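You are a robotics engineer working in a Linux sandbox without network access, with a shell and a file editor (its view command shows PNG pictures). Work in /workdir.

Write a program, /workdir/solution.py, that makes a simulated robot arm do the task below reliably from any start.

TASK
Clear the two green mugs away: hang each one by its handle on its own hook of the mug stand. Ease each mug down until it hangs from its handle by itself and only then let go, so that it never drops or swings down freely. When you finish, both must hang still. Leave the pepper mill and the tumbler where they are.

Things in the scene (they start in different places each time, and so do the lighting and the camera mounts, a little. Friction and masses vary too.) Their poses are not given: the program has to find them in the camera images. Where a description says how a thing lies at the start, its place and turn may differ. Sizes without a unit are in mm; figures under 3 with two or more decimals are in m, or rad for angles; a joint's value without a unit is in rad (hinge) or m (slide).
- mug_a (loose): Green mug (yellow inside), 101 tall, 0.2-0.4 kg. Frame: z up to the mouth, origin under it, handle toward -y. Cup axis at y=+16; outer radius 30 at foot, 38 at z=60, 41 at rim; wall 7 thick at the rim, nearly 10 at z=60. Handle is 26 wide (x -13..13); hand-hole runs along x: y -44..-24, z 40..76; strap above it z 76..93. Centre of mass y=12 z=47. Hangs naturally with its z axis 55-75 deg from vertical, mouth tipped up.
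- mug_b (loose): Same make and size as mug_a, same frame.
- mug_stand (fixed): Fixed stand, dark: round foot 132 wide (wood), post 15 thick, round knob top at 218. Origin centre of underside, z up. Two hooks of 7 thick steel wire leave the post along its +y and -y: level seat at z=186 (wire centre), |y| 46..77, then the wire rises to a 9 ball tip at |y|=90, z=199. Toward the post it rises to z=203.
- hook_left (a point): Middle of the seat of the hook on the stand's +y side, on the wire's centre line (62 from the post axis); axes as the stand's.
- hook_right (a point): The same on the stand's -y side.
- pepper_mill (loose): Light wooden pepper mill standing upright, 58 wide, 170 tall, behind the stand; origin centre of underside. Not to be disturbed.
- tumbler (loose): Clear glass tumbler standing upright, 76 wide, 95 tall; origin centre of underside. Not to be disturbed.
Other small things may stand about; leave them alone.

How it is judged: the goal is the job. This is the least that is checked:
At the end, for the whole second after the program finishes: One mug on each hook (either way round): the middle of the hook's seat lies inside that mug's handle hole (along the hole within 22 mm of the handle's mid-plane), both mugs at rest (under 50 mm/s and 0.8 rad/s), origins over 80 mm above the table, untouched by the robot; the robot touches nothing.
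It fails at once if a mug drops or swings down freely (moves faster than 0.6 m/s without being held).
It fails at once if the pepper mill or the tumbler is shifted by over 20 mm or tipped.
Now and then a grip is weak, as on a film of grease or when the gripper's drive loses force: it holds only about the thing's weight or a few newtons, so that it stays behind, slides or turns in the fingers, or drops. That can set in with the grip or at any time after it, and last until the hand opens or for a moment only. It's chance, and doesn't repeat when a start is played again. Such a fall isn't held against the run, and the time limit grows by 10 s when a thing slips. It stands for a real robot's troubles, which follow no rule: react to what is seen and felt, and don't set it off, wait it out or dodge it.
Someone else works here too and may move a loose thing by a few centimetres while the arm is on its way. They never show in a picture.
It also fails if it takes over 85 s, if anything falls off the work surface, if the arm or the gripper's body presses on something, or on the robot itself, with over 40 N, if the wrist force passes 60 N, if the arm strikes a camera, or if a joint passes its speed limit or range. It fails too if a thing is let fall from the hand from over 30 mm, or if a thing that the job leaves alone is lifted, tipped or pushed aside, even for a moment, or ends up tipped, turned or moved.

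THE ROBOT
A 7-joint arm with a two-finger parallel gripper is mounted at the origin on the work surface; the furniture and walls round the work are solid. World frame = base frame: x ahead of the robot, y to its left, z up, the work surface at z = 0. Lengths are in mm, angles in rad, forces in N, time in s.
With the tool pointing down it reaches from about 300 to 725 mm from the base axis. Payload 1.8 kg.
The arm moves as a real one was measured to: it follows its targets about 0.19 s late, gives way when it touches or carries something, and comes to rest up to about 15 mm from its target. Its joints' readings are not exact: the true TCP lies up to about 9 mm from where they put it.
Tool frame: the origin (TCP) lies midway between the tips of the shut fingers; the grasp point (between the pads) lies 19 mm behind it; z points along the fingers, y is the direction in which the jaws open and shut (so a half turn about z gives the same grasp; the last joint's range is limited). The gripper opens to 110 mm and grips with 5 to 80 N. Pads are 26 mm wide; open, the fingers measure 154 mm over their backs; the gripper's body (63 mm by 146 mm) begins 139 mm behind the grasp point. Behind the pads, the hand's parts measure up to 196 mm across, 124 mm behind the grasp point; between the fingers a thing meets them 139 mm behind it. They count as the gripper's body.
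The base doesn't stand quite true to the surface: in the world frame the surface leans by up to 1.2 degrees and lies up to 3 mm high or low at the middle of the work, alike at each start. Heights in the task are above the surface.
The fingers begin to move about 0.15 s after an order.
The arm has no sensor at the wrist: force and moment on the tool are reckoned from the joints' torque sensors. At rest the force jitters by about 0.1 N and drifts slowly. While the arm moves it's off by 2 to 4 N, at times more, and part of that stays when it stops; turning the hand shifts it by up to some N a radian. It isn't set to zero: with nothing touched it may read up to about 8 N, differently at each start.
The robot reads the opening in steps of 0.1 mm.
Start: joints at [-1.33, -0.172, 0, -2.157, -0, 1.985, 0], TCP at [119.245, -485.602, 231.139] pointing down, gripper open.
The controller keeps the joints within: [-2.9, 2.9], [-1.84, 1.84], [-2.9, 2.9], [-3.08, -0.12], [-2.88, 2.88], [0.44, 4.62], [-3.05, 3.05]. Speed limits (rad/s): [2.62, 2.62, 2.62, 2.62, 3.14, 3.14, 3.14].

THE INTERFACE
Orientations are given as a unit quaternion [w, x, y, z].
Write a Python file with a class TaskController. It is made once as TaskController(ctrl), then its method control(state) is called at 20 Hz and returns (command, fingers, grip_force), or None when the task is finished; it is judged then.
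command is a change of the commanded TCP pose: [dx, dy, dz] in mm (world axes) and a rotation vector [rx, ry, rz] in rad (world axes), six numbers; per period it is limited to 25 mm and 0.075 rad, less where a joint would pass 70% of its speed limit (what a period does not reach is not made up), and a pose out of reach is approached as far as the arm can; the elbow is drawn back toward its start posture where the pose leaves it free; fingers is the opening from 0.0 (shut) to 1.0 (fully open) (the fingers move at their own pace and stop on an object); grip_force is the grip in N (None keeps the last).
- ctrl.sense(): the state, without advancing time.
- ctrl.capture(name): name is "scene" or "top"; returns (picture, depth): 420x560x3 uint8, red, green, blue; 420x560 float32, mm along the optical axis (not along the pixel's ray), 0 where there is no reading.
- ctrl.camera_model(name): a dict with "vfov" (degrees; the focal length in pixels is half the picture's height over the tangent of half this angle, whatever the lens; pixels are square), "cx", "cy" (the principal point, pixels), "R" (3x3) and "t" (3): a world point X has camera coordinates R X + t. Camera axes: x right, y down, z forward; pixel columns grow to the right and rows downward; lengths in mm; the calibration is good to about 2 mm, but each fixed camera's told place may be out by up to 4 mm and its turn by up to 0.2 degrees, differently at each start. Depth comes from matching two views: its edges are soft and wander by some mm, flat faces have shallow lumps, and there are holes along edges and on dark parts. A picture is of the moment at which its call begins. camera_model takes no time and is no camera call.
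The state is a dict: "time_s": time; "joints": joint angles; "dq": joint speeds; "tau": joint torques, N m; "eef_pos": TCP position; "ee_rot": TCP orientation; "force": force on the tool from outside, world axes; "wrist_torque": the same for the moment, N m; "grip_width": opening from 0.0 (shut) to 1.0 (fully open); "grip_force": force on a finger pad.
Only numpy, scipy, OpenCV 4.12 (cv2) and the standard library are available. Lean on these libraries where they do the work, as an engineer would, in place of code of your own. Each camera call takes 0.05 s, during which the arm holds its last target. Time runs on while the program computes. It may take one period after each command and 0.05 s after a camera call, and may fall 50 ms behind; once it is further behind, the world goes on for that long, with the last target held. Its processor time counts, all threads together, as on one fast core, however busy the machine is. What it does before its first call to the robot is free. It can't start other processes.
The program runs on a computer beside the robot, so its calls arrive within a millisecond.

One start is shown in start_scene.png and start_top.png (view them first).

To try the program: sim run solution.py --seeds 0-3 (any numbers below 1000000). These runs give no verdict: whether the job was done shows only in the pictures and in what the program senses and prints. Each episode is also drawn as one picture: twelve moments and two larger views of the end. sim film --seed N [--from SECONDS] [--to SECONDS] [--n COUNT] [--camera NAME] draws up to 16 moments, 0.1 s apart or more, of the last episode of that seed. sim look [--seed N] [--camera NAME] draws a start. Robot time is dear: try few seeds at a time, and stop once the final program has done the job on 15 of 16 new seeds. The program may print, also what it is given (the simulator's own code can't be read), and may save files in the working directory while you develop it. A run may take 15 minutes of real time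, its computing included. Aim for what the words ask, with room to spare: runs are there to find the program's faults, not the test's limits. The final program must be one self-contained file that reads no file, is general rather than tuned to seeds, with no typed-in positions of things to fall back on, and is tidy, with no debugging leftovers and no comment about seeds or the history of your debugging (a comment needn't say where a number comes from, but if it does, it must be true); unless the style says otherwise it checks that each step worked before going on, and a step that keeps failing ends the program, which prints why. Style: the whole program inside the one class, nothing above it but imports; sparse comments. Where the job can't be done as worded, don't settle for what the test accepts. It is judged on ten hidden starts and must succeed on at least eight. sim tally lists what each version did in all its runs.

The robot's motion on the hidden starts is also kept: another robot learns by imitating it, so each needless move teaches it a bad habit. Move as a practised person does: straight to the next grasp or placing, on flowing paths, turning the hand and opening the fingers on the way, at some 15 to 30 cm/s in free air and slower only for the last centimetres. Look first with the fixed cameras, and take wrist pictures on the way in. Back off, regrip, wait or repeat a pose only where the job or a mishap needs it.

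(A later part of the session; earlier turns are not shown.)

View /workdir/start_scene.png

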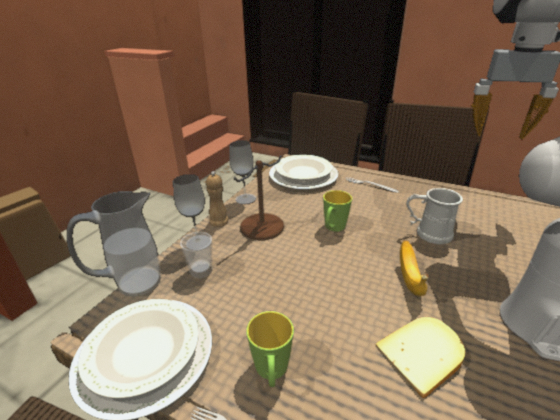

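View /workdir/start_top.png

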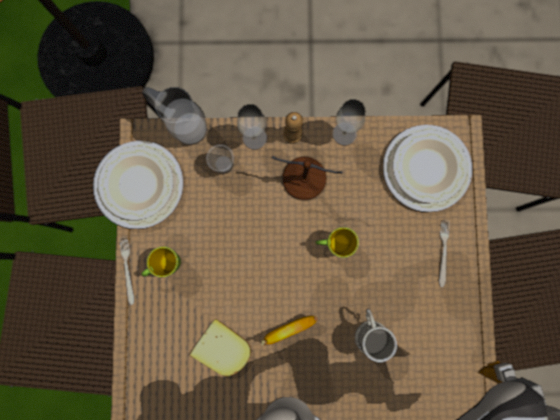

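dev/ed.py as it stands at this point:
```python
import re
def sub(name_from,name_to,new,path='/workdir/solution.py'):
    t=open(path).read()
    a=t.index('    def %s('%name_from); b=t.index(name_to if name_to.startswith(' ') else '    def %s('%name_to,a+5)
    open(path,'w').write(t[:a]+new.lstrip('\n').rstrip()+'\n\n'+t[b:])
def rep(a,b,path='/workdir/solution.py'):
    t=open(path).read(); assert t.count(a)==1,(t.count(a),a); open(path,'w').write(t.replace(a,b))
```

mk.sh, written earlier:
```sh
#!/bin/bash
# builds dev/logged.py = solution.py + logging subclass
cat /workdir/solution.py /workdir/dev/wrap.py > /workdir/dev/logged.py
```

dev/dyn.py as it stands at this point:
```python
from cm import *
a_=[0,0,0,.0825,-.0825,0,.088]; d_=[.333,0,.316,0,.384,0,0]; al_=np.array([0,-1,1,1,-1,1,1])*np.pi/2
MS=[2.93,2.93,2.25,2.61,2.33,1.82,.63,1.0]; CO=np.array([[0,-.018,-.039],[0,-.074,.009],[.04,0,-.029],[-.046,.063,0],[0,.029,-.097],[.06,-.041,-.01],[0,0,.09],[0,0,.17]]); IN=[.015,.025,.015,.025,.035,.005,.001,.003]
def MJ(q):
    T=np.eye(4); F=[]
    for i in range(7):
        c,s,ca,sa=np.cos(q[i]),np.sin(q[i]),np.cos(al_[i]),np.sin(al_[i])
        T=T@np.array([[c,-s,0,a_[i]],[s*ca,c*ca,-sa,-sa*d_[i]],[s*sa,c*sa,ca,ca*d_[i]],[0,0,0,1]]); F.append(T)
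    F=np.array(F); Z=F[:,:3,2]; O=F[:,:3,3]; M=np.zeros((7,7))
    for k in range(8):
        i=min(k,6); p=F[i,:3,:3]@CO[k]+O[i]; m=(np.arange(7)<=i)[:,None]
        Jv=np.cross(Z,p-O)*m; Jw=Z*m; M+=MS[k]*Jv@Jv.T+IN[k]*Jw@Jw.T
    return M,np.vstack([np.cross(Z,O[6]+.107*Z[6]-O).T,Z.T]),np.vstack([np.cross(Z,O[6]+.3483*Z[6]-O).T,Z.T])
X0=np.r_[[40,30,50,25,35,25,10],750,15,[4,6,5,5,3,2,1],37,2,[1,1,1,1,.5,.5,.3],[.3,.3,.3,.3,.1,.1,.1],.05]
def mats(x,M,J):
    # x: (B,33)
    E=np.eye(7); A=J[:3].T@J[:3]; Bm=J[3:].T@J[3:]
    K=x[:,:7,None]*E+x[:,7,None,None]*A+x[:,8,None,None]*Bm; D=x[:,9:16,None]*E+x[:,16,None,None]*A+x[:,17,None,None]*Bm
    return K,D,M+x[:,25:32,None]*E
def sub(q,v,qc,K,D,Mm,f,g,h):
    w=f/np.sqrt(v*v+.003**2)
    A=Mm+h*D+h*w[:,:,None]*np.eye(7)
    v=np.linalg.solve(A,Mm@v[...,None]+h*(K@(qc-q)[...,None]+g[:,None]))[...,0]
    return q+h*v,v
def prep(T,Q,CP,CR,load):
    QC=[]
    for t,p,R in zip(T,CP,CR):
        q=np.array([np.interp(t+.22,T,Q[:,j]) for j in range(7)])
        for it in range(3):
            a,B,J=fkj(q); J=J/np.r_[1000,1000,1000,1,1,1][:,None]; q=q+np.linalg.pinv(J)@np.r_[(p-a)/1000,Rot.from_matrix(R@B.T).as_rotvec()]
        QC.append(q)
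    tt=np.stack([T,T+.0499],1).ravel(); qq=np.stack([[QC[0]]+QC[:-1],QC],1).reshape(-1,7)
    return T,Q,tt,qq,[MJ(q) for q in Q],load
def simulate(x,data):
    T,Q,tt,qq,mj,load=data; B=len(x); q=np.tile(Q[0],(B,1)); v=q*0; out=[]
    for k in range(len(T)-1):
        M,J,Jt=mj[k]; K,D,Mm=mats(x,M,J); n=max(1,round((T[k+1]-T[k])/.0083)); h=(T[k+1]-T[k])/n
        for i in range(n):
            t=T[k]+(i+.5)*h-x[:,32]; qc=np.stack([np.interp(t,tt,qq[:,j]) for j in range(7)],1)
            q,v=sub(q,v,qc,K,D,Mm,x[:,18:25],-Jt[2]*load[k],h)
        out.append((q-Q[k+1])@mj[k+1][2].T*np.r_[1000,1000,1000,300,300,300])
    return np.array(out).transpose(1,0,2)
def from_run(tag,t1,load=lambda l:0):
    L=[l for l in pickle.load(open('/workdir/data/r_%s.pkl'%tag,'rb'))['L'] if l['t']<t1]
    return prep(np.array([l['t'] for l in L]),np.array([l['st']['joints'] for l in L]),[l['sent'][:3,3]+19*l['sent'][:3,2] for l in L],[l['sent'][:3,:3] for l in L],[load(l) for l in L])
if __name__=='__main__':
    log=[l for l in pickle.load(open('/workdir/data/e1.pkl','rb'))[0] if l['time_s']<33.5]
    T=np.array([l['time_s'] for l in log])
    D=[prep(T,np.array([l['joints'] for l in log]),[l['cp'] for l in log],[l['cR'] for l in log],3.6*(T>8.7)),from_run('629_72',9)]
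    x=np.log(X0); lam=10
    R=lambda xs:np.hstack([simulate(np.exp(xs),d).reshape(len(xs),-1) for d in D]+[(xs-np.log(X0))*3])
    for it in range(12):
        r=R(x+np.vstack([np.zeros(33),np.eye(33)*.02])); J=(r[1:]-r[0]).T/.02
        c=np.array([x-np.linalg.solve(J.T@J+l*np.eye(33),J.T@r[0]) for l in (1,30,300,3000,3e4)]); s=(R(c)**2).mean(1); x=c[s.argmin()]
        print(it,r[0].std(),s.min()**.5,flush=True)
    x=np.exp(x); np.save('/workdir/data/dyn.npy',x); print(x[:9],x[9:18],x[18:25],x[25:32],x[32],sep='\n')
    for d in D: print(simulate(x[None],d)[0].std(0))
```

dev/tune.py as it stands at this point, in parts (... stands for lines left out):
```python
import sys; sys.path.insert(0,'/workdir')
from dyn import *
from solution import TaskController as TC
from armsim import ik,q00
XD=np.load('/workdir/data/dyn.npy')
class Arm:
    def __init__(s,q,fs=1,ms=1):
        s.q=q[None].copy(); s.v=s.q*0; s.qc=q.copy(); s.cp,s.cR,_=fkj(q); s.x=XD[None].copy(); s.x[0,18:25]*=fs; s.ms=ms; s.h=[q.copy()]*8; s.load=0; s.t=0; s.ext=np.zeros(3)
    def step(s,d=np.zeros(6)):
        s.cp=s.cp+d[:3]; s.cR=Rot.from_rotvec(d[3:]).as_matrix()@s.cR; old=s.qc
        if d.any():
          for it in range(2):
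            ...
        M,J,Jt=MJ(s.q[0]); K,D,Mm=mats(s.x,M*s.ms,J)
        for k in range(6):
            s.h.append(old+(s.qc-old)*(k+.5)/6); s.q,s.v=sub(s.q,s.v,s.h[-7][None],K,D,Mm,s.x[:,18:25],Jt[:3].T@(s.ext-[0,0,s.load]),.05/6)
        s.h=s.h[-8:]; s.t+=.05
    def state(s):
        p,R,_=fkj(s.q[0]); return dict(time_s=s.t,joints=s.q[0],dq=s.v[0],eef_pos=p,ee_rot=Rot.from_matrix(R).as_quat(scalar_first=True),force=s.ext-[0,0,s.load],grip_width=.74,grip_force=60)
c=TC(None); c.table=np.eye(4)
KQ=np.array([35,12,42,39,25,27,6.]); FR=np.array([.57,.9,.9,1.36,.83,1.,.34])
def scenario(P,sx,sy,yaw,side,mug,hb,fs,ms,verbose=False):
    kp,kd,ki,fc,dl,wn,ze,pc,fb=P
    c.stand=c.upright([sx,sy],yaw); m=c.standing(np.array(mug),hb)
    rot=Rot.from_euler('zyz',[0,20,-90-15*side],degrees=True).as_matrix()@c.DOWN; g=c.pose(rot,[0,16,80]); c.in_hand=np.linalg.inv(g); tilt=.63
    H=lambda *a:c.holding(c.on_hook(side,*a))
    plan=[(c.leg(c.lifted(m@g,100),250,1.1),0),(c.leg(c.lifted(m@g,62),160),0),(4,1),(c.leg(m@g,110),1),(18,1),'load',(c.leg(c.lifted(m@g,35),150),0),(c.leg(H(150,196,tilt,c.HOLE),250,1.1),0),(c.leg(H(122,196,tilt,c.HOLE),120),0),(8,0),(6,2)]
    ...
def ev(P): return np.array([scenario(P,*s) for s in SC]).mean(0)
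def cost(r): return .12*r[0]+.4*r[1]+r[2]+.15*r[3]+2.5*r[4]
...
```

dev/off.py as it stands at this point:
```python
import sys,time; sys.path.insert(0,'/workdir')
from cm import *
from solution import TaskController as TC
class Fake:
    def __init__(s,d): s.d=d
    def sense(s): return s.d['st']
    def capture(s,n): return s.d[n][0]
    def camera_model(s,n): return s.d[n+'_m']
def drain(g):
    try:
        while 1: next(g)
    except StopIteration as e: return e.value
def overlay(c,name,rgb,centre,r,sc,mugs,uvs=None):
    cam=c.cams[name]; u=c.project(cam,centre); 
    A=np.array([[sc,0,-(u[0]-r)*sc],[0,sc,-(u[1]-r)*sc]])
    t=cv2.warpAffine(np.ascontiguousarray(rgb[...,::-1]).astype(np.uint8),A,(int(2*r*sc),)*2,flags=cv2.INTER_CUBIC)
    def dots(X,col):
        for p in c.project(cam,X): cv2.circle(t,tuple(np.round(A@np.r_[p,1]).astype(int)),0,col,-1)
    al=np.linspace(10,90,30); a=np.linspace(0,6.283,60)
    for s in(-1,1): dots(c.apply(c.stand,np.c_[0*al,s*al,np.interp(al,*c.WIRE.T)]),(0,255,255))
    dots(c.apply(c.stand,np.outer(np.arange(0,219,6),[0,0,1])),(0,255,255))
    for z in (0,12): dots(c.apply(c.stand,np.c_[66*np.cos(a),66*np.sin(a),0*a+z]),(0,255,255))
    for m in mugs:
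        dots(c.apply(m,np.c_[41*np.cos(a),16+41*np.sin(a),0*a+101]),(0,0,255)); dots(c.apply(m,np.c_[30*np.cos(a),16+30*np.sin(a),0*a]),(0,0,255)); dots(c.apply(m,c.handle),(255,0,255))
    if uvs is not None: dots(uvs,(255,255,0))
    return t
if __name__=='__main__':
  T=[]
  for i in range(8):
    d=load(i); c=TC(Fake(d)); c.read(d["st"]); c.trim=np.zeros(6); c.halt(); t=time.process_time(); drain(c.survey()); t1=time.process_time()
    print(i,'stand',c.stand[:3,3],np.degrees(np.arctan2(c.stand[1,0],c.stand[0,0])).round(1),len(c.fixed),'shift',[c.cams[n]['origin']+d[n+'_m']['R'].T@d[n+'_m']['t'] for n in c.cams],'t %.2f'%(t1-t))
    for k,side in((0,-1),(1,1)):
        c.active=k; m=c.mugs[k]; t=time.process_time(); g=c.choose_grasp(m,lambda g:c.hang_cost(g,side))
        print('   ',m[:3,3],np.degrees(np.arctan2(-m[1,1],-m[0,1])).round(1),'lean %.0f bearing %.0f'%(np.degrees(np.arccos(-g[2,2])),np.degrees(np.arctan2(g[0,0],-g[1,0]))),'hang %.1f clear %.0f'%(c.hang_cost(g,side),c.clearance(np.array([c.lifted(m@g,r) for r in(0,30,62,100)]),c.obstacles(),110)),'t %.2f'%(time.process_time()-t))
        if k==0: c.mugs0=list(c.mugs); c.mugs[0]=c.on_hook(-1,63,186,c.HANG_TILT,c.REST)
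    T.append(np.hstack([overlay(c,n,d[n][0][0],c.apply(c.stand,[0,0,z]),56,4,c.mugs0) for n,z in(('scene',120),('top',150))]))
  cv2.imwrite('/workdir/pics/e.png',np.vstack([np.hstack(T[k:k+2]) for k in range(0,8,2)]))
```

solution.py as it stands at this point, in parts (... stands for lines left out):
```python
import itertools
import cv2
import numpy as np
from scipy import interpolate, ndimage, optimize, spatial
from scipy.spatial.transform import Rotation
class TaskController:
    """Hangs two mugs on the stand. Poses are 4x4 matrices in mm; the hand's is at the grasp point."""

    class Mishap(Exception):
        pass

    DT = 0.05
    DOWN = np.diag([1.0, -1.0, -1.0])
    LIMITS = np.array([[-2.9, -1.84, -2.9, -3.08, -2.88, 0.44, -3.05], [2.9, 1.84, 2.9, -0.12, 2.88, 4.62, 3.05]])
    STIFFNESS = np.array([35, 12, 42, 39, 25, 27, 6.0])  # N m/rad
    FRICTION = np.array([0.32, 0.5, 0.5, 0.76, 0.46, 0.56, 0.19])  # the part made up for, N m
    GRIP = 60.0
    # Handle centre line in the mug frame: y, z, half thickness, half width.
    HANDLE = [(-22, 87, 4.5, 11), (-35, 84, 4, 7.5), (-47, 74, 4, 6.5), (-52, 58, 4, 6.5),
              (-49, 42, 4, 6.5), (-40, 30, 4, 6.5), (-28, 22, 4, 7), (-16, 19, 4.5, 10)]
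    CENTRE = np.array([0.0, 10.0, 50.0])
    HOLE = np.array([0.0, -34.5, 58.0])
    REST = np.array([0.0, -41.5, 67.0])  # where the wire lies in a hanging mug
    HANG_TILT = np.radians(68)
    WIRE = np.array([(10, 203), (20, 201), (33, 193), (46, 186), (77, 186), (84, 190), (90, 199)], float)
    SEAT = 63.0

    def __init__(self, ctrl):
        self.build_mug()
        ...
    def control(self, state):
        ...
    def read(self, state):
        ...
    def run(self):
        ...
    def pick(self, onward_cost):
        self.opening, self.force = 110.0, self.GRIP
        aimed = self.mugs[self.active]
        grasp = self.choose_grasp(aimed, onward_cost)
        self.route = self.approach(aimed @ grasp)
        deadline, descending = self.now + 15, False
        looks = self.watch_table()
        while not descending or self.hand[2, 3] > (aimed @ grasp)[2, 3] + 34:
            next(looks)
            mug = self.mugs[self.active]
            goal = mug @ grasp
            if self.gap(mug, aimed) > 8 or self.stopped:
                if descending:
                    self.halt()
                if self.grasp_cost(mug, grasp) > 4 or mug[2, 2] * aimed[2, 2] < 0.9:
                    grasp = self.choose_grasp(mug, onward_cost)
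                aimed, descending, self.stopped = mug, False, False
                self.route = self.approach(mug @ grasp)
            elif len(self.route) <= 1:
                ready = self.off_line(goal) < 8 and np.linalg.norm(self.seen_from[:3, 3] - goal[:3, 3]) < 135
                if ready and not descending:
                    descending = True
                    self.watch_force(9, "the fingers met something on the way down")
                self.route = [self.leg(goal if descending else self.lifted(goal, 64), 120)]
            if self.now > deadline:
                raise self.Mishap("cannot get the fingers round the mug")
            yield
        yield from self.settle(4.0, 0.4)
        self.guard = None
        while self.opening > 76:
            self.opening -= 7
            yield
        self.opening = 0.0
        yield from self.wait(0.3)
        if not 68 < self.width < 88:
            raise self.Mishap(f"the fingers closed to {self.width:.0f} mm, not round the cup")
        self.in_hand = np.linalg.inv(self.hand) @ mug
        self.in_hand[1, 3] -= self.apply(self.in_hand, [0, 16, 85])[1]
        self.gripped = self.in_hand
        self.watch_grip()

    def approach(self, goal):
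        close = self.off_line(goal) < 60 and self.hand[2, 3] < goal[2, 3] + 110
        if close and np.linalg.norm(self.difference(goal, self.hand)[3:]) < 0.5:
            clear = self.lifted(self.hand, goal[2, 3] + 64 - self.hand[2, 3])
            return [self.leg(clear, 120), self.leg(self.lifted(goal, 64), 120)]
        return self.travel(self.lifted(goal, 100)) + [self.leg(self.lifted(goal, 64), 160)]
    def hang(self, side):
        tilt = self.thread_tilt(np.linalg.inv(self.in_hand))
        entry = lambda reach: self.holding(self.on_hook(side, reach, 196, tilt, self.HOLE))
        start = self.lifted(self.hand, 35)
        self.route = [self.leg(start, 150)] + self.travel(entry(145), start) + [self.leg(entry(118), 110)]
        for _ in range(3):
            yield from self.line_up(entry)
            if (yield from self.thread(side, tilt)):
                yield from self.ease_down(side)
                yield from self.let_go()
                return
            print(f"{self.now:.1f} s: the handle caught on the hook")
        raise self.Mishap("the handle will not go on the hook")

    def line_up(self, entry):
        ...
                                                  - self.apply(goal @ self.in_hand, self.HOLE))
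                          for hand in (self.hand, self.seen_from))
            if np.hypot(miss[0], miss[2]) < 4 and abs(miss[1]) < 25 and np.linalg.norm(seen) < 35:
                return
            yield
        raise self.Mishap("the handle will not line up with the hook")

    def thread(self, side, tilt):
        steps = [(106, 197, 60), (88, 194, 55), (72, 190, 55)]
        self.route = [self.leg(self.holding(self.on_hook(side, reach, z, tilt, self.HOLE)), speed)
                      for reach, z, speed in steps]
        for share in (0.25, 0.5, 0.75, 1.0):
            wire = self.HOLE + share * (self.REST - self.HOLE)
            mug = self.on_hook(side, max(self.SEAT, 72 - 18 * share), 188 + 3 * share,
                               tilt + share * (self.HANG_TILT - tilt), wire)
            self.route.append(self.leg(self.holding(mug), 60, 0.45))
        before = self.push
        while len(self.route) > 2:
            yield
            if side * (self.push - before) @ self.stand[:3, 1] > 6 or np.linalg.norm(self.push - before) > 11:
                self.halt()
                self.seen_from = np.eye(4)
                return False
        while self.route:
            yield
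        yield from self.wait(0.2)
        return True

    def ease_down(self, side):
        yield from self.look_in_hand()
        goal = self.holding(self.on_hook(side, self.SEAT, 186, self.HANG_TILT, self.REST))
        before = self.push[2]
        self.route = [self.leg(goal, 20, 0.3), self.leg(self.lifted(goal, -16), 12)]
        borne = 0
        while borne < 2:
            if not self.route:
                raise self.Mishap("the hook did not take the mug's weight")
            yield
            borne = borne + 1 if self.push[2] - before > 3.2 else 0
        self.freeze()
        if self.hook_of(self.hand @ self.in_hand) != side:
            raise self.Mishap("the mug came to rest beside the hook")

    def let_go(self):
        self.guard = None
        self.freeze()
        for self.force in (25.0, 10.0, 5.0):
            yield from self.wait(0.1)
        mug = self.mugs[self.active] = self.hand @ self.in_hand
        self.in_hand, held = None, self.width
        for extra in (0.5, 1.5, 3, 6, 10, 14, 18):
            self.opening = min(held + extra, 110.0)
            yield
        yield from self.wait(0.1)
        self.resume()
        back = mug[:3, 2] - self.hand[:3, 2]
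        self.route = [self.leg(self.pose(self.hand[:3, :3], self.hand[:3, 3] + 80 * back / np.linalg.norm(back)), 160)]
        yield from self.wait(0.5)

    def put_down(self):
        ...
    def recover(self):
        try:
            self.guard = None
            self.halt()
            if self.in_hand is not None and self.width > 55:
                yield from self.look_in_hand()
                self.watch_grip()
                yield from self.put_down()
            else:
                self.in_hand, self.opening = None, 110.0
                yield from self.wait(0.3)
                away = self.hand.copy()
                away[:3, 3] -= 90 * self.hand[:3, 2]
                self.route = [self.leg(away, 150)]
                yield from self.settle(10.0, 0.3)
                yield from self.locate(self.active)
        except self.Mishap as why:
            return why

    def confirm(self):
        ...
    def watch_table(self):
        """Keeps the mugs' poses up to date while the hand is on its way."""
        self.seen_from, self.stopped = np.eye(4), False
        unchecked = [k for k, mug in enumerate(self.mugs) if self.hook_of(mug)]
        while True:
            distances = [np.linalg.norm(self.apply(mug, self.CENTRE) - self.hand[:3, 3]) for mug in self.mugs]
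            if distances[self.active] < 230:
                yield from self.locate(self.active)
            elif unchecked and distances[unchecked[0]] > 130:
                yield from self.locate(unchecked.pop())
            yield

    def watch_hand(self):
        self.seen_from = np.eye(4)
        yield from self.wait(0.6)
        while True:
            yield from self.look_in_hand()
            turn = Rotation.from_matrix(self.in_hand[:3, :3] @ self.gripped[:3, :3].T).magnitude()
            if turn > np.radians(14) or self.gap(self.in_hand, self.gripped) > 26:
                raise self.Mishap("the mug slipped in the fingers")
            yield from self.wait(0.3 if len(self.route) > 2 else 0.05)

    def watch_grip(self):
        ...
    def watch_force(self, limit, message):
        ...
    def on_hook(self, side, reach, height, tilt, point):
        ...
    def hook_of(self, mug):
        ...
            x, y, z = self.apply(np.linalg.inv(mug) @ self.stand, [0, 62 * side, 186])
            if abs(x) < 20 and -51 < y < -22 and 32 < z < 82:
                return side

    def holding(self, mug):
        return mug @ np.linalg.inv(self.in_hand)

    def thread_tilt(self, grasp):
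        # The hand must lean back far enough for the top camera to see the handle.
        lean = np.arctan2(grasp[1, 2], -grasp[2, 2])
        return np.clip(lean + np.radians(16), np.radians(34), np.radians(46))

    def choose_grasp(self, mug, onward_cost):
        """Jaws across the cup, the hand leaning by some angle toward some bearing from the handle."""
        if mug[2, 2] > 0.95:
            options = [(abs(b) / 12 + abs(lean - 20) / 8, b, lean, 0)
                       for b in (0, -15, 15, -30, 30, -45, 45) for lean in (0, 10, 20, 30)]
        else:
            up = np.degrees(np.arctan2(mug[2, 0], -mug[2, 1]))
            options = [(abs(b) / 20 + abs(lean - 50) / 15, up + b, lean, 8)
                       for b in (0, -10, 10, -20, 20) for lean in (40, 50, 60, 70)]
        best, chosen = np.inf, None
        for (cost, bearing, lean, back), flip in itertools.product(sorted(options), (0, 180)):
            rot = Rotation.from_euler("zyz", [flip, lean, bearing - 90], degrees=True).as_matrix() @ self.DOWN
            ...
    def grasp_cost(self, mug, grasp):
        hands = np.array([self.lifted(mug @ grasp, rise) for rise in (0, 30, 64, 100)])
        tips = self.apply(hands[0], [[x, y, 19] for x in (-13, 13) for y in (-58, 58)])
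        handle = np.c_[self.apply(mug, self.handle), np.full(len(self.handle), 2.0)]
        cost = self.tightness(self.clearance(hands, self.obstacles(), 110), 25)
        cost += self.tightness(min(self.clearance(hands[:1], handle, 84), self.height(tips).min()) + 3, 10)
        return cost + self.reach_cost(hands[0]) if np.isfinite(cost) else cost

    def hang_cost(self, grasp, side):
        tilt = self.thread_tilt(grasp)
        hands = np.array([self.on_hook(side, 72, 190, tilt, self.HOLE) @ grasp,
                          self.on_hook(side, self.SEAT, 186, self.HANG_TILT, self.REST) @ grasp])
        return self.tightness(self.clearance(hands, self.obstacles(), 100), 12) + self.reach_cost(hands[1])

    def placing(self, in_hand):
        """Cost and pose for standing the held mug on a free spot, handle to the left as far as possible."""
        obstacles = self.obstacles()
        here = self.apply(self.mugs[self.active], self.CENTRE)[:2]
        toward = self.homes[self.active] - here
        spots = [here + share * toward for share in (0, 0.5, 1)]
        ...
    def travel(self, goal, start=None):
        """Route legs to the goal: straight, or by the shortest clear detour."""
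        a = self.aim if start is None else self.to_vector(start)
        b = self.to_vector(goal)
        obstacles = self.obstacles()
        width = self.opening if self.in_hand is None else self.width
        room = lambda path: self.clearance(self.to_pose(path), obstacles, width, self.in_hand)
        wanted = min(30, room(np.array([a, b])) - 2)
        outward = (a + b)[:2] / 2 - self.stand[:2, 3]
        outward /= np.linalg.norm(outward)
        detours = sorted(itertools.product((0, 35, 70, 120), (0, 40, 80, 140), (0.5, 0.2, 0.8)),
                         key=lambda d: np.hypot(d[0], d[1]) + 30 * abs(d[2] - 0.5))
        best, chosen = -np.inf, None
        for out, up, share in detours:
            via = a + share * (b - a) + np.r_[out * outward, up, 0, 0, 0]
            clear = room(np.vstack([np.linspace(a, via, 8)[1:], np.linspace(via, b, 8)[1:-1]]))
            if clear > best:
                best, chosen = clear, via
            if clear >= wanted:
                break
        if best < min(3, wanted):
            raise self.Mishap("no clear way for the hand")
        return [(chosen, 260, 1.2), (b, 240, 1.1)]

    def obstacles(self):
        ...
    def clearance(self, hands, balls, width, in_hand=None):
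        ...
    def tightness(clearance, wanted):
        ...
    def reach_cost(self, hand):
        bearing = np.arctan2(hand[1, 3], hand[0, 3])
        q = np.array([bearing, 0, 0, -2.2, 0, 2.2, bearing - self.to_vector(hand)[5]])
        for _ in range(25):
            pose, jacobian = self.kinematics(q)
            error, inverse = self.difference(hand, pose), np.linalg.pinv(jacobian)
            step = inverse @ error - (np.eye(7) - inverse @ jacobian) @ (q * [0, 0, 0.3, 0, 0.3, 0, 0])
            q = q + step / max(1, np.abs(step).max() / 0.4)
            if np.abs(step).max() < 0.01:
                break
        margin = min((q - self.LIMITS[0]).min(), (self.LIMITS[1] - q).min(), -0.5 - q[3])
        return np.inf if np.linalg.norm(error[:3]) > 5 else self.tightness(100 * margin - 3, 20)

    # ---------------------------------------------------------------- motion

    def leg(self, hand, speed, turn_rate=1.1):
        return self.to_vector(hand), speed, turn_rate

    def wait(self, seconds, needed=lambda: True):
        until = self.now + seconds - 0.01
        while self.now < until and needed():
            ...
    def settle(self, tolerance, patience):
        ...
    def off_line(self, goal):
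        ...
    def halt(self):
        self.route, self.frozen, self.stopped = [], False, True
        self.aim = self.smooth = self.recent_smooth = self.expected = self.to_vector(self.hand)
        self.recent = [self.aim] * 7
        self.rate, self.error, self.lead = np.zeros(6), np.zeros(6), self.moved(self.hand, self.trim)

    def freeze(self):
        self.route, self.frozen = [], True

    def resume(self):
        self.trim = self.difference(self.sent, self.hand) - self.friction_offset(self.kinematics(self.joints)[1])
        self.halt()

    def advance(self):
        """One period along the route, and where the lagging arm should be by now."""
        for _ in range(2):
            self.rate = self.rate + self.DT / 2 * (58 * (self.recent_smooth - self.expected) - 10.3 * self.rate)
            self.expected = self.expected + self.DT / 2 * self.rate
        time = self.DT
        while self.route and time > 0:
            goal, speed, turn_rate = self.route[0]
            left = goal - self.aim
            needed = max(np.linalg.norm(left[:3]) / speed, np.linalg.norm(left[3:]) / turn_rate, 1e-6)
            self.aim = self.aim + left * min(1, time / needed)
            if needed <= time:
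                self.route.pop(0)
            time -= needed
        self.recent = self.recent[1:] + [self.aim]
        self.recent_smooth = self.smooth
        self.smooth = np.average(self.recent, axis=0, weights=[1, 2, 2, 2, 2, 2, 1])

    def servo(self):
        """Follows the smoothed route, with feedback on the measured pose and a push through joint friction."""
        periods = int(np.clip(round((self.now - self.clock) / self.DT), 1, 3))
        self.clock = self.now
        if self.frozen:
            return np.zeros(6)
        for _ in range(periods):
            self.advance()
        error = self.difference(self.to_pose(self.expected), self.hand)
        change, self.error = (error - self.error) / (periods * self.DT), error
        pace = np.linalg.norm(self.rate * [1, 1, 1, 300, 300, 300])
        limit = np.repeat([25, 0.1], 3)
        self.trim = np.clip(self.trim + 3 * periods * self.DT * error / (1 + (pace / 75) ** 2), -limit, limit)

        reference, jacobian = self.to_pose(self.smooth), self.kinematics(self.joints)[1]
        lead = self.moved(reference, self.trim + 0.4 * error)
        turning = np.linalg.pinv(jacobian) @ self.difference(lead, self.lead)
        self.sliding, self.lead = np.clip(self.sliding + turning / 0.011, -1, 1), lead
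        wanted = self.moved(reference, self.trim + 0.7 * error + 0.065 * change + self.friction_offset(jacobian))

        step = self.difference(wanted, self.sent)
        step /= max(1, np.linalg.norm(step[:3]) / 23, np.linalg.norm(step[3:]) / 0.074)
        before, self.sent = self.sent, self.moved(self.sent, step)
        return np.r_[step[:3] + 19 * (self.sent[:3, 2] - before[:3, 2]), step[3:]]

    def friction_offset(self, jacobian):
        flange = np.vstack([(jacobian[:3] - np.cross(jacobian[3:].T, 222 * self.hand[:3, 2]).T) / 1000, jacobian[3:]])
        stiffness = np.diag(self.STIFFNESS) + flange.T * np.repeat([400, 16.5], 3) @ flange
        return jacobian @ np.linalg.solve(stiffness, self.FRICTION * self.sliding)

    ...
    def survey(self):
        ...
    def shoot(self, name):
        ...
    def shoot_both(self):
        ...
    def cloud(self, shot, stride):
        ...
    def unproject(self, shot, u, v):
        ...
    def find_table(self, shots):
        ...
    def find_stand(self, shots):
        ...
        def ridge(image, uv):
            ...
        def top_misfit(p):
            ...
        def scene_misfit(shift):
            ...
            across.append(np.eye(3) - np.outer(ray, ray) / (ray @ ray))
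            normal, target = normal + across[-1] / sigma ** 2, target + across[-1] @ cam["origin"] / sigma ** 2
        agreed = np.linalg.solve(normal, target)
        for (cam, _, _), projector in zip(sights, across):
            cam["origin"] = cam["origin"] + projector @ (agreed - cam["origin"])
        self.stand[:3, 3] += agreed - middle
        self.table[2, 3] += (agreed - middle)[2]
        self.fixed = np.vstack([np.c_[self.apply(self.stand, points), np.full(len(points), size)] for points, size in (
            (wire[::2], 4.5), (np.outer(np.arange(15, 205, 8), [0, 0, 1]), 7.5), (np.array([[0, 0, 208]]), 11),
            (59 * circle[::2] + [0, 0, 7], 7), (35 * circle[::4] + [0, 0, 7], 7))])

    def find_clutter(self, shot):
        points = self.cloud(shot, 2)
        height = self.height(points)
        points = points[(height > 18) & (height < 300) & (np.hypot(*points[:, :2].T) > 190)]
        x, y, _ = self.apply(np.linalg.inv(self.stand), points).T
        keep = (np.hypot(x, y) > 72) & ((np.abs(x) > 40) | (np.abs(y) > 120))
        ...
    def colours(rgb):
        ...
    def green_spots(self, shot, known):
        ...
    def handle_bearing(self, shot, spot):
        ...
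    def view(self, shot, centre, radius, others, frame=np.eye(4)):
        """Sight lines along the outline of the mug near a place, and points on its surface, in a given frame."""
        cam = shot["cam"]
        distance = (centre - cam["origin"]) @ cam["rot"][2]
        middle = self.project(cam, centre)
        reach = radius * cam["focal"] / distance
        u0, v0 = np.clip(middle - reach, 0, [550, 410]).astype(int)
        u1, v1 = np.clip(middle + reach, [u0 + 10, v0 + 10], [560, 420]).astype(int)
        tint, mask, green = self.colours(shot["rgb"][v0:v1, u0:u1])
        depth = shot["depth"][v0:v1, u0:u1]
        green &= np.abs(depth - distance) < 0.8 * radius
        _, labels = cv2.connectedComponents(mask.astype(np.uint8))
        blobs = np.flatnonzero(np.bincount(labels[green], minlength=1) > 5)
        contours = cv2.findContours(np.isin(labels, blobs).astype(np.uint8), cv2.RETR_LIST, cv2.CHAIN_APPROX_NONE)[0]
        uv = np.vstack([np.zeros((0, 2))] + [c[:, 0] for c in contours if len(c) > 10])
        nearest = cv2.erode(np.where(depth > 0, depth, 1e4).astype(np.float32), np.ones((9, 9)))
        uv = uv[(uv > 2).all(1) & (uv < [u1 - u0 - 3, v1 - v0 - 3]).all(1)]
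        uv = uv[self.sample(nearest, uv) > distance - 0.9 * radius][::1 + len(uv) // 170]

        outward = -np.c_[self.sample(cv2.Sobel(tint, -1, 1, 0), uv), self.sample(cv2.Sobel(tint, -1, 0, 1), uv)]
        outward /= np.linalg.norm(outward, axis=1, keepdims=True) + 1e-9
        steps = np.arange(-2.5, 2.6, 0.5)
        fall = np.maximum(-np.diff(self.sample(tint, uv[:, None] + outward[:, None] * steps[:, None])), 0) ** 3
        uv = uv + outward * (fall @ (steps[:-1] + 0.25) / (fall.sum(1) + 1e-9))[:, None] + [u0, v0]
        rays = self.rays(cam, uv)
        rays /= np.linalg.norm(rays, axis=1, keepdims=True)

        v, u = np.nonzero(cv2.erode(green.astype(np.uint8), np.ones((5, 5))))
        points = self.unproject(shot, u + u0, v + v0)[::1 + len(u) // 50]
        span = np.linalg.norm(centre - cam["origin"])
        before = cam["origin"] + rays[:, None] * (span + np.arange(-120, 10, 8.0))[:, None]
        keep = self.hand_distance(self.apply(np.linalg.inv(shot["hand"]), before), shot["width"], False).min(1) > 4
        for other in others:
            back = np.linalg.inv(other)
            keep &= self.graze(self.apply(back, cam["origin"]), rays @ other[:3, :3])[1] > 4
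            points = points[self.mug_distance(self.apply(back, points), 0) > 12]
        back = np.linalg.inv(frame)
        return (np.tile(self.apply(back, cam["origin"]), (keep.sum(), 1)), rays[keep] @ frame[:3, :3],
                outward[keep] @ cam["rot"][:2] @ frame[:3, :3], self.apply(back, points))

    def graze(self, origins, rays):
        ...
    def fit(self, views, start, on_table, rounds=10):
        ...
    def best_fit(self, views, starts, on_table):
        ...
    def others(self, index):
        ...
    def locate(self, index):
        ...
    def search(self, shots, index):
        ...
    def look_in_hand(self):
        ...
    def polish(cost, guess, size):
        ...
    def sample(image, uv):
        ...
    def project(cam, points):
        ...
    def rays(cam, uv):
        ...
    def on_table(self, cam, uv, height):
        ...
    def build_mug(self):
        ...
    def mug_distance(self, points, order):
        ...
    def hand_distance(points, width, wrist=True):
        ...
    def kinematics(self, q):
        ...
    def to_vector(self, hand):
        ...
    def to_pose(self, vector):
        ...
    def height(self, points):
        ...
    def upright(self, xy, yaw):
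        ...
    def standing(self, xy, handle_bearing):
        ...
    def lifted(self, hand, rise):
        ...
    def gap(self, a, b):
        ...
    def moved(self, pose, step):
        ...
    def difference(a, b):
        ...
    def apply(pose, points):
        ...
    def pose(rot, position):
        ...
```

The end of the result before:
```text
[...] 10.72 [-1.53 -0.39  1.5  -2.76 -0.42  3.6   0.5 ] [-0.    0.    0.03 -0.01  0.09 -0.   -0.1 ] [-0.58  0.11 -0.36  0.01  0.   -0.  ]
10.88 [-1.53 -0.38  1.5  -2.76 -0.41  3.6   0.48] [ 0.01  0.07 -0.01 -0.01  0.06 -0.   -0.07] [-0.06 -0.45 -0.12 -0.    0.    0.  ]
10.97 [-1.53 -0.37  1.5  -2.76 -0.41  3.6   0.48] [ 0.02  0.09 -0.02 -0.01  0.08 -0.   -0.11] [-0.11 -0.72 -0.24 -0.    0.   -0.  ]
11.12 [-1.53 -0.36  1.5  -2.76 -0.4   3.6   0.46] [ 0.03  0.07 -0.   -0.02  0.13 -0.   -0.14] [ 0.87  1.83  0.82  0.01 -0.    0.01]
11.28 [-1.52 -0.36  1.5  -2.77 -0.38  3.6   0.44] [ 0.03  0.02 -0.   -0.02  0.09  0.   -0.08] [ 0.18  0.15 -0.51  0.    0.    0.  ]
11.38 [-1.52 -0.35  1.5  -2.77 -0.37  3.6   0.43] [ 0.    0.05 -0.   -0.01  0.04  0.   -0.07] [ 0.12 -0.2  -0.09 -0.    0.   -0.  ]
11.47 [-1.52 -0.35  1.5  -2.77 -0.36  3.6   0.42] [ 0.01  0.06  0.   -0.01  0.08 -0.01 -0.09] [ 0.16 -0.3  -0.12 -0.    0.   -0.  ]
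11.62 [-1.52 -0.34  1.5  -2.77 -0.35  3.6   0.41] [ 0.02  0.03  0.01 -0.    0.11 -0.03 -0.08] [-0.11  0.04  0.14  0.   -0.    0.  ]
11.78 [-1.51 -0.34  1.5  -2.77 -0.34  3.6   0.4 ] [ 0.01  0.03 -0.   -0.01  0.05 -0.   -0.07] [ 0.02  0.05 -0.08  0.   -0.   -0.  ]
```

```bash
cd /workdir; cp data/r_629_72.pkl data/r_a2.pkl; sed -i "s/from_run('629_72',9)\]/from_run('a2',8.5,lambda l:3.6*(l['t']>5.2))]/; s/x=np.log(X0); lam=10/x=np.log(np.load('\/workdir\/data\/dyn.npy'))/; s/simulate(np.exp(xs),d).reshape(len(xs),-1) for d in D/w*simulate(np.exp(xs),d).reshape(len(xs),-1) for w,d in zip((1,2),D)/; s/np.eye(33)\*.02/np.eye(33)*.05/; s/\.T\/\.02/.T\/.05/; s/range(12)/range(16)/" dev/dyn.py; cat >> dev/dyn.py <<'E'
    r=simulate(x[None],D[1])[0]; print(np.c_[D[1][0][1:],r][40:110:2])
E
OMP_NUM_THREADS=1 python3 dev/dyn.py | tail -46
```

```text
12 2.2453007179099886 2.2722673405420126
13 2.2453111539443205 2.272266855763469
14 2.2453194421003757 2.2722664618579578
15 2.245326615574467 2.272266187232148
[ 47.12  10.34  71.82  54.85  46.34  14.17  10.57 401.04  15.9 ]
[ 4.9   3.65  4.29  9.28  5.85  1.09  1.83 40.95  2.1 ]
[0.77 0.82 1.25 2.09 1.24 0.46 0.36]
[0.17 0.02 0.43 0.23 0.07 0.01 0.05]
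0.06933136955363389
[1.53 1.07 1.49 0.82 1.41 0.92]
[1.79 2.37 1.56 0.75 2.12 3.36]
[[ 2.58  2.55  5.09  0.22  0.09  3.7  11.04]
 [ 2.73 -4.3   0.34  2.44 -0.37  0.27 -0.94]
 [ 2.92 -5.1  -4.79 -2.11  0.57  0.2  -3.82]
 [ 3.08 -2.41 -6.33  2.71 -0.27 -0.95 -3.21]
 [ 3.23 -3.3  -0.86 -0.33  0.42  0.31 -0.21]
 [ 3.42 -1.19  0.42  1.81  0.09  1.65  1.12]
 [ 3.58 -3.   -3.23  2.18 -0.1   0.79 -0.57]
 [ 3.73 -3.63  2.22  2.29 -0.63  0.55  0.09]
 [ 3.92 -3.2   2.31  0.88 -0.24  0.78  0.65]
 [ 4.08 -3.36 -2.75 -2.55  0.57  1.24 -0.96]
 [ 4.22 -0.04 -1.38  3.37  0.48  0.77 -0.52]
 [ 4.33  1.15 -1.04  2.19  0.78  0.06  0.18]
 [ 4.42  1.28 -0.62  0.96  1.04  0.05  0.47]
 [ 4.53  0.83 -0.81  0.24  0.81  0.23  0.04]
 [ 4.62  0.19 -1.03  0.09  0.74  0.5  -0.18]
 [ 4.72 -1.13 -0.99 -0.06  0.71  1.49 -0.31]
 [ 4.83 -1.44 -0.25 -0.42  0.94  1.68  0.06]
 [ 4.92 -1.35  0.72 -0.69  1.29  1.65  0.53]
 [ 5.03 -1.31  1.47 -0.67  1.52  1.61  0.92]
 [ 5.12 -1.22  0.69  0.11  0.61  1.21  0.74]
 [ 5.22 -0.95 -1.09  1.78 -0.83  0.53  0.32]
 [ 5.33 -0.46 -1.62  2.55 -0.65 -0.2   0.13]
 [ 5.42  0.14 -1.8   1.81 -0.35 -0.65  0.46]
 [ 5.53 -0.29 -1.9   0.8  -0.13  0.16  1.92]
 [ 5.67 -2.   -1.53 -0.88  0.38  1.64  3.16]
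 [ 5.88 -0.94  5.55  0.75  1.6  -6.12 -5.2 ]
 [ 6.03  0.26  4.17  1.64  1.53 -6.43 -6.36]
 [ 6.17 -2.09 -0.35  0.25 -0.49  1.19  4.3 ]
 [ 6.38  2.91  5.29  2.98  1.92 -7.94 -4.3 ]
 [ 6.53  0.55  5.38  1.35  3.49 -5.33 -5.59]
 [ 6.67 -2.69 -2.84 -0.91 -0.87  1.19  1.65]
 [ 6.88 -2.59 -3.87 -0.71 -0.54  0.9  -0.07]
 [ 7.03  0.29  0.28  0.85  0.76 -1.94  0.83]
 [ 7.12 -2.42 -0.21 -0.58 -0.71  0.57 -0.01]
 [ 7.22 -2.54 -0.36 -0.61 -0.51  0.68 -0.38]]
```

```bash
cd /workdir; cat > dev/e2.py <<'E'
from ed import *
rep('''    STIFFNESS = np.array([35, 12, 42, 39, 25, 27, 6.0])  # N m/rad
    FRICTION = np.array([0.32, 0.5, 0.5, 0.76, 0.46, 0.56, 0.19])  # the part made up for, N m
''','''    STIFFNESS = np.array([42, 12, 55, 46, 35, 20, 8.0])  # N m/rad
    FRICTION = np.array([0.67, 0.86, 1.05, 1.7, 1.0, 0.72, 0.35])  # N m
    P = [0.3, 0.04, 2.5, 0.56, 0.011, 7.6, 0.68, 75, 0.4]
''')
sub('advance','friction_offset','''
    def advance(self):
        time = self.DT
        while self.route and time > 0:
            goal, speed, turn_rate = self.route[0]
            left = goal - self.aim
            needed = max(np.linalg.norm(left[:3]) / speed, np.linalg.norm(left[3:]) / turn_rate, 1e-6)
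            self.aim = self.aim + left * min(1, time / needed)
            if needed <= time:
                self.route.pop(0)
            time -= needed
        self.recent = self.recent[1:] + [self.aim]
        self.smooth = np.average(self.recent, axis=0, weights=np.hanning(len(self.recent) + 4)[2:-2] ** 0.5)

    def servo(self):
        """Follows the smoothed route, with feedback on the measured pose and a push through joint friction."""
        elapsed, self.clock = min(self.now - self.clock, 0.3), self.now
        if self.frozen:
            return np.zeros(6)
        # Where the lagging arm should be by now.
        for k in range(round(elapsed / 0.025)):
            pull = (self.earlier if k < 2 else self.smooth) - self.expected
            self.rate = self.rate + 0.025 * (self.P[5] ** 2 * pull - 2 * self.P[5] * self.P[6] * self.rate)
            self.expected = self.expected + 0.025 * self.rate
        self.earlier = self.smooth
        self.advance()
        error = self.difference(self.to_pose(self.expected), self.hand)
        change, self.error = (error - self.error) / max(elapsed, self.DT), error
        pace = np.linalg.norm(self.rate * [1, 1, 1, 300, 300, 300])
        limit = np.repeat([25, 0.1], 3)
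        self.trim = np.clip(self.trim + self.P[2] * elapsed * error / (1 + (pace / self.P[7]) ** 2), -limit, limit)

        reference, jacobian = self.to_pose(self.smooth), self.kinematics(self.joints)[1]
        lead = self.moved(reference, self.trim + self.P[8] * error)
        turning = np.linalg.pinv(jacobian) @ self.difference(lead, self.lead)
        self.sliding, self.lead = np.clip(self.sliding + turning / self.P[4], -1, 1), lead
        wanted = self.moved(reference, self.trim + self.P[0] * error + self.P[1] * change + self.friction_offset(jacobian))

        step = self.difference(wanted, self.sent)
        step /= max(1, np.linalg.norm(step[:3]) / 23, np.linalg.norm(step[3:]) / 0.074)
        before, self.sent = self.sent, self.moved(self.sent, step)
        return np.r_[step[:3] + 19 * (self.sent[:3, 2] - before[:3, 2]), step[3:]]
''')
rep("self.smooth = self.recent_smooth = self.expected","self.smooth = self.earlier = self.expected")
rep("[self.aim] * 7","[self.aim] * 9")
rep("self.FRICTION * self.sliding","self.P[3] * self.FRICTION * self.sliding")
E
cd dev; python3 e2.py; cd ..
python3 - <<'E'
t=open('/workdir/dev/tune.py').read()
a=t.index("KQ=np.array")
t=t[:a].replace("def __init__(s,q,fs=1,ms=1):","def __init__(s,q,fs=1,ms=1,dl=8):\n        s.dl=dl").replace("s.h[-7]","s.h[-s.dl-1]").replace("[q.copy()]*8","[q.copy()]*14").replace("s.h[-8:]","s.h[-14:]")+'''
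def scenario(P,sx,sy,yaw,side,mug,hb,fs,ms,dl,verbose=False):
    c.P=P; c.stand=c.upright([sx,sy],yaw); m=c.standing(np.array(mug),hb)
    rot=Rot.from_euler('zyz',[0,20,-90],degrees=True).as_matrix()@c.DOWN; g=c.pose(rot,[0,16,80]); c.in_hand=np.linalg.inv(g); tilt=.73
    H=lambda *a:c.holding(c.on_hook(side,*a)); last=H(63,186,tilt,c.HOLE)
    plan=[(c.leg(c.lifted(m@g,100),270,1.3),0),(c.leg(c.lifted(m@g,62),160),0),(3,1),(c.leg(m@g,120),1),(20,1),'load',(c.leg(c.lifted(m@g,35),150),0),(c.leg(H(145,196,tilt,c.HOLE),270,1.3),0),(c.leg(H(118,196,tilt,c.HOLE),110),0),(9,1),(3,2)]
    plan+=[(c.leg(H(r,z,tilt,c.HOLE),v),2) for r,z,v in((108,197,60),(88,194,55),(72,190,55),(63,186,40))]
    plan+=[(c.leg(c.moved(last,np.array([8,0,-40,0,0,0])),35),3),(20,3)]
    q=q00 if side<0 else ik(np.array([470,-30,190.]),(Rot.from_euler('y',-.4).as_matrix()@c.DOWN),np.array([0,0,0,-2.2,0,2.2,0.]))
    a=Arm(q,fs,ms,dl); c.read(a.state()); c.sent=c.hand; c.clock=-.05; c.trim=np.zeros(6); c.sliding=np.zeros(7); c.halt(); out=[]; wait=0; tag=0; k=0
    while plan or c.route or wait:
        if not c.route and not wait:
            it=plan.pop(0)
            if it=='load': a.load=3.5; continue
            tag=it[1]
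            if isinstance(it[0],int): wait=it[0]
            else: c.route=[it[0]]
        wait=max(0,wait-1); k+=1
        if tag!=2 and k>25 and k%5 in(0,2): a.step()
        c.read(a.state()); d=c.servo(); a.step(d)
        out.append(np.r_[tag,c.hand[:3,3]-c.expected[:3],d[:3],c.error[:3]])
    o=np.array(out)
    if verbose: print(o[::2,:7])
    f=lambda t:np.sqrt((o[o[:,0]==t,1:4]**2).sum(1).mean())
    return f(0),f(1),f(2),f(3),np.abs(np.diff(o[:,4:7],axis=0)).mean(),np.abs(np.diff(o[:,7:],axis=0)).mean()
SC=[(600,70,0,-1,(470,-200),.8,1,1,8),(590,80,.3,1,(420,330),1.3,.7,1.3,10),(620,-40,-.35,-1,(500,-300),2.1,1.2,.9,7),(620,60,-.3,1,(450,200),1.0,.9,1.2,9)]
def ev(P): return np.array([scenario(P,*s) for s in SC]).mean(0)
def cost(r): return .12*r[0]+.5*r[1]+r[2]+.4*r[3]+2.5*r[4]+3*r[5]
if __name__=='__main__':
    from multiprocessing import Pool
    mu=np.log([.25,.04,2.5,.6,.01,7.6,.68,90,.4]); sd=np.array([.6,.6,.4,.2,.5,.15,.15,.5,.6]); rng=np.random.default_rng(0)
    print(ev([.7,.065,3,.56,.011,7.6,.68,75,.4]),ev([0,0,2.5,0,1,7.6,.7,90,0]),ev(np.exp(mu)))
    with Pool(4) as p:
        for it in range(10):
            X=mu+sd*rng.standard_normal((28,9)); R=np.array(p.map(ev,np.exp(X))); s=np.argsort([cost(r) for r in R])[:7]
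            mu=X[s].mean(0); sd=.7*sd+.3*X[s].std(0); print(np.exp(mu).round(3).tolist(),R[s].mean(0),flush=True)
'''
open('/workdir/dev/tune.py','w').write(t)
E
time OMP_NUM_THREADS=1 python3 dev/tune.py
```

```text
[4.86 2.56 1.7  1.16 0.62 0.38] [9.53 5.77 2.65 3.1  0.23 0.46] [6.06 3.25 1.96 1.32 0.38 0.33]
[0.255, 0.046, 2.932, 0.622, 0.008, 7.565, 0.665, 107.937, 0.468] [6.19 3.43 2.07 1.28 0.5  0.37]
[0.331, 0.038, 2.893, 0.649, 0.009, 7.162, 0.632, 104.079, 0.547] [5.67 3.14 1.88 1.29 0.45 0.36]
[0.455, 0.038, 3.074, 0.654, 0.011, 6.795, 0.608, 105.585, 0.499] [5.75 2.97 1.87 1.31 0.46 0.38]
[0.448, 0.039, 3.145, 0.646, 0.01, 6.684, 0.604, 95.841, 0.472] [5.47 2.85 1.81 1.28 0.44 0.36]
[0.448, 0.042, 2.965, 0.659, 0.009, 6.882, 0.608, 116.128, 0.558] [5.24 2.85 1.78 1.2  0.47 0.35]
[0.473, 0.046, 2.847, 0.656, 0.009, 6.827, 0.62, 107.816, 0.585] [5.37 2.82 1.77 1.14 0.48 0.35]
[0.454, 0.047, 2.874, 0.675, 0.009, 7.028, 0.627, 92.319, 0.46] [5.3  2.78 1.78 1.18 0.48 0.34]
[0.53, 0.04, 2.809, 0.681, 0.009, 7.039, 0.624, 78.712, 0.366] [5.24 2.74 1.77 1.19 0.46 0.35]
[0.55, 0.041, 2.92, 0.677, 0.009, 6.917, 0.609, 69.839, 0.363] [5.19 2.71 1.77 1.2  0.47 0.35]
[0.505, 0.038, 2.947, 0.682, 0.008, 6.88, 0.611, 66.892, 0.352] [5.28 2.72 1.73 1.19 0.45 0.34]

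real	1m46.941s
user	6m2.676s
sys	0m0.346s
```

```bash
cd /workdir; cat > dev/e3.py <<'E'
from ed import *
rep('''    FRICTION = np.array([0.67, 0.86, 1.05, 1.7, 1.0, 0.72, 0.35])  # N m
    P = [0.3, 0.04, 2.5, 0.56, 0.011, 7.6, 0.68, 75, 0.4]
''','''    FRICTION = np.array([0.44, 0.56, 0.68, 1.1, 0.65, 0.47, 0.23])  # the part that is made up for, N m
''')
rep("(self.P[5] ** 2 * pull - 2 * self.P[5] * self.P[6] * self.rate)","(49 * pull - 8.8 * self.rate)")
rep("self.P[2] * elapsed * error / (1 + (pace / self.P[7]) ** 2)","2.8 * elapsed * error / (1 + (pace / 80) ** 2)")
rep("self.P[8] * error","0.35 * error"); rep("self.P[4]","0.009"); rep("self.P[0] * error + self.P[1] * change","0.4 * error + 0.04 * change"); rep("self.P[3] * ","")
rep("np.hanning(len(self.recent) + 4)[2:-2] ** 0.5","[2, 3, 4, 4, 4, 4, 4, 3, 2]")
rep('''    LIMITS = np.array([[-2.9, -1.84, -2.9, -3.08, -2.88, 0.44, -3.05], [2.9, 1.84, 2.9, -0.12, 2.88, 4.62, 3.05]])
''','''    # Joint ranges; those of joints 4 and 6 are cut short of the poses where the arm is singular.
    LIMITS = np.array([[-2.9, -1.84, -2.9, -3.08, -2.88, 0.44, -3.05], [2.9, 1.84, 2.9, -0.5, 2.88, 3.05, 3.05]])
''')
rep("margin = min((q - self.LIMITS[0]).min(), (self.LIMITS[1] - q).min(), -0.5 - q[3])","margin = min((q - self.LIMITS[0]).min(), (self.LIMITS[1] - q).min())")
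rep("REST = np.array([0.0, -41.5, 67.0])","REST = np.array([0.0, -41.0, 68.5])")
rep("    HOLE = ","    MASS_CENTRE = np.array([0.0, 12.0, 47.0])\n    HOLE = ")
sub('thread','let_go','''
    def thread(self, side, tilt):
        steps = [(106, 197, self.HOLE, 60), (88, 194, self.HOLE, 55), (72, 190, self.HOLE, 55),
                 (self.SEAT, 187, self.REST, 40)]
        self.route = [self.leg(self.holding(self.on_hook(side, reach, z, tilt, point)), speed)
                      for reach, z, point, speed in steps]
        before = self.push
        for _ in self.settle(3.0, 0.0):
            yield
            if side * (self.push - before) @ self.stand[:3, 1] > 6 or np.linalg.norm(self.push - before) > 11:
                self.halt()
                return False
        return True

    def ease_down(self, side):
        """With the handle on the wire and the grip loosened, lowers the cup so that it pivots into its hang."""
        yield from self.look_in_hand()
        if self.hook_of(self.hand @ self.in_hand) != side:
            raise self.Mishap("the handle is not on the hook")
        self.force = 7.0
        rest = self.on_hook(side, self.SEAT, 186, self.HANG_TILT, self.REST)
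        before, deadline = self.push, self.now + 6
        while self.now < deadline:
            self.route = [self.leg(self.pivoted(self.hand, self.in_hand, rest), 45, 0.4)]
            yield from self.wait(0.1)
            yield from self.look_in_hand()
            mug = self.seen_from @ self.in_hand
            if self.hook_of(mug) != side or np.linalg.norm(self.push - before) > 16:
                break
            if self.apply(np.linalg.inv(self.stand) @ mug, self.MASS_CENTRE)[0] > -4 and mug[2, 2] < np.cos(np.radians(63)):
                return
        raise self.Mishap("the mug does not settle on the hook")
''')
sub('thread_tilt','choose_grasp','''
    def thread_tilt(self, grasp):
        # The hand leans back far enough for the top camera to see the handle.
        lean = np.arctan2(grasp[1, 2], -grasp[2, 2])
        return np.clip(lean + np.radians(22), np.radians(25), np.radians(46))

    def pivoted(self, hand, in_hand, mug):
        """The hand's pose once the held mug has reached a pose by pivoting about the jaws' axis."""
        rigid = mug @ np.linalg.inv(in_hand)
        turn = Rotation.from_rotvec(np.cross(hand[:3, 1], rigid[:3, 1])).as_matrix()
        return self.pose(turn @ hand[:3, :3], rigid[:3, 3])
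''')
sub('hang_cost','placing','''
    def hang_cost(self, grasp, side):
        threaded = self.on_hook(side, self.SEAT, 186, self.thread_tilt(grasp), self.REST) @ grasp
        rest = self.on_hook(side, self.SEAT, 186, self.HANG_TILT, self.REST)
        hands = np.array([threaded, self.pivoted(threaded, np.linalg.inv(grasp), rest)])
        return self.tightness(self.clearance(hands, self.obstacles(), 100), 12) + self.reach_cost(hands[1])
''')
rep("        for self.force in (25.0, 10.0, 5.0):\n            yield from self.wait(0.1)\n","        self.force = 5.0\n        yield from self.wait(0.15)\n")
rep('''        for other in others:
            back = np.linalg.inv(other)
''','''        offsets = self.rods[:, :3] - cam["origin"]
        ahead = rays @ offsets.T
        beside = np.sqrt(np.maximum((offsets ** 2).sum(1) - ahead ** 2, 0)) - self.rods[:, 3]
        keep &= ~((beside < 4) & (ahead < span + 45)).any(1)
        for other in others:
            back = np.linalg.inv(other)
''')
rep('''        self.fixed = np.vstack([np.c_[self.apply(self.stand, points), np.full(len(points), size)] for points, size in (
            (wire[::2], 4.5), (np.outer(np.arange(15, 205, 8), [0, 0, 1]), 7.5), (np.array([[0, 0, 208]]), 11),
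            (59 * circle[::2] + [0, 0, 7], 7), (35 * circle[::4] + [0, 0, 7], 7))])
''','''        balls = lambda points, size: np.c_[self.apply(self.stand, points), np.full(len(points), size)]
        self.rods = np.vstack([balls(wire, 4), balls(np.outer(np.arange(15, 205, 7), [0, 0, 1]), 7.5),
                               balls([[0, 0, 208]], 11)])
        self.fixed = np.vstack([self.rods, balls(np.vstack([59 * circle[::2], 35 * circle[::4]]) + [0, 0, 7], 7)])
''')
rep("return [(chosen, 260, 1.2), (b, 240, 1.1)]","return [(chosen, 280, 1.35), (b, 280, 1.35)]")
rep("def leg(self, hand, speed, turn_rate=1.1)","def leg(self, hand, speed, turn_rate=1.35)")
rep("yield from self.wait(0.3 if len(self.route) > 2 else 0.05)","yield from self.wait(0.4 if len(self.route) > 1 else 0.1)")
rep("""                yield from self.locate(unchecked.pop())
            yield
""","""                yield from self.locate(unchecked.pop())
            yield from self.wait(0.1)
""")
rep('''                self.watch_grip()
                yield from self.put_down()
''','''                self.watch_grip()
                side = self.hook_of(self.hand @ self.in_hand)
                if side:
                    yield from self.ease_down(side)
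                    yield from self.let_go()
                else:
                    yield from self.put_down()
''')
E
cd dev; python3 e3.py; cd ..; OMP_NUM_THREADS=1 python3 dev/off.py | grep lean; dev/mk.sh; sim run dev/logged.py --seeds 2
```

```text
    [ 610.42 -102.74   -2.63] 131.4 lean 20 bearing 15 hang 0.0 clear 31 t 0.03
    [419.73 336.92   7.93] 54.4 lean 20 bearing 0 hang 1.7 clear 50 t 0.02
    [ 503.36 -337.13   -6.37] 65.8 lean 20 bearing 0 hang 1.7 clear 41 t 0.03
    [468.96 143.05   3.59] 88.9 lean 20 bearing 0 hang 1.7 clear 19 t 0.07
    [ 472.12 -189.79   -5.01] 37.5 lean 20 bearing 15 hang 0.0 clear 50 t 0.03
    [401.19 200.75   3.35] 69.1 lean 20 bearing 0 hang 1.7 clear 50 t 0.03
    [ 500.42 -220.51   -2.53] 47.0 lean 20 bearing 15 hang 0.1 clear 50 t 0.03
    [517.57 212.53   2.8 ] 71.2 lean 20 bearing 30 hang 3.2 clear 33 t 0.09
    [ 510.1  -134.9     0.26] 64.7 lean 10 bearing -30 hang 3.1 clear 18 t 0.09
    [427.75 245.48   6.82] 97.2 lean 20 bearing 0 hang 1.7 clear 50 t 0.03
    [ 466.89 -225.92   -0.36] 53.0 lean 20 bearing 15 hang 0.0 clear 50 t 0.03
    [397.88 335.21   5.84] 74.6 lean 20 bearing 0 hang 1.7 clear 50 t 0.02
    [ 490.06 -262.02   -3.53] 115.8 lean 20 bearing 15 hang 0.0 clear 50 t 0.03
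    [427.07 348.11   7.28] 74.5 lean 20 bearing 0 hang 1.7 clear 50 t 0.02
    [ 498.9  -154.01   -1.92] 131.7 lean 20 bearing 0 hang 1.7 clear 28 t 0.02
    [406.57 247.97   5.62] 52.9 lean 20 bearing 0 hang 1.7 clear 37 t 0.02
seed 2: stopped at 53.08 s: the program stopped with an error, or used up its computing time (53.08 s, 0.13 s of it while the program computed)
  peaks (forces smoothed over 0.04 s; joint_speed as a share of its limit): {'wrist_N': 4.35, 'joint_speed': 0.34}; upsets: ['mug_a was moved 19 mm at 2.1 s']
  printed:
    Traceback (most recent call last):
      File "/workdir/dev/logged.py", line 1001, in control
        if r is None or s.now>80: s.save()
                                  ~~~~~~^^
      File "/workdir/dev/logged.py", line 992, in save
        pickle.dump(dict(L=s.L,S=s.S,F=s.F,cams=s.cams,stand=s.stand,table=s.table,fixed=s.fixed,mugs=s.mugs),open('/workdir/data/r_%s.pkl'%tag,'wb'))
        ~~~~~~~~~~~^^^^^^^^^^^^^^^^^^^^^^^^^^^^^^^^^^^^^^^^^^^^^^^^^^^^^^^^^^^^^^^^^^^^^^^^^^^^^^^^^^^^^^^^^^^^^^^^^^^^^^^^^^^^^^^^^^^^^^^^^^^^^^^^^^^
    OSError: [Errno 27] File too large
    14.7 s: the mug does not settle on the hook
    21.1 s: the mug does not settle on the hook
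    27.5 s: the mug does not settle on the hook
    33.9 s: the mug does not settle on the hook
    40.3 s: the mug does not settle on the hook
    46.7 s: the mug does not settle on the hook
    53.1 s: the mug does not settle on the hook
    Stopped: too many failed attempts.
    log 629_72 t=53.1
seed 2 drawn, picture: /workdir/pics/film_12_2.png
1 run
```

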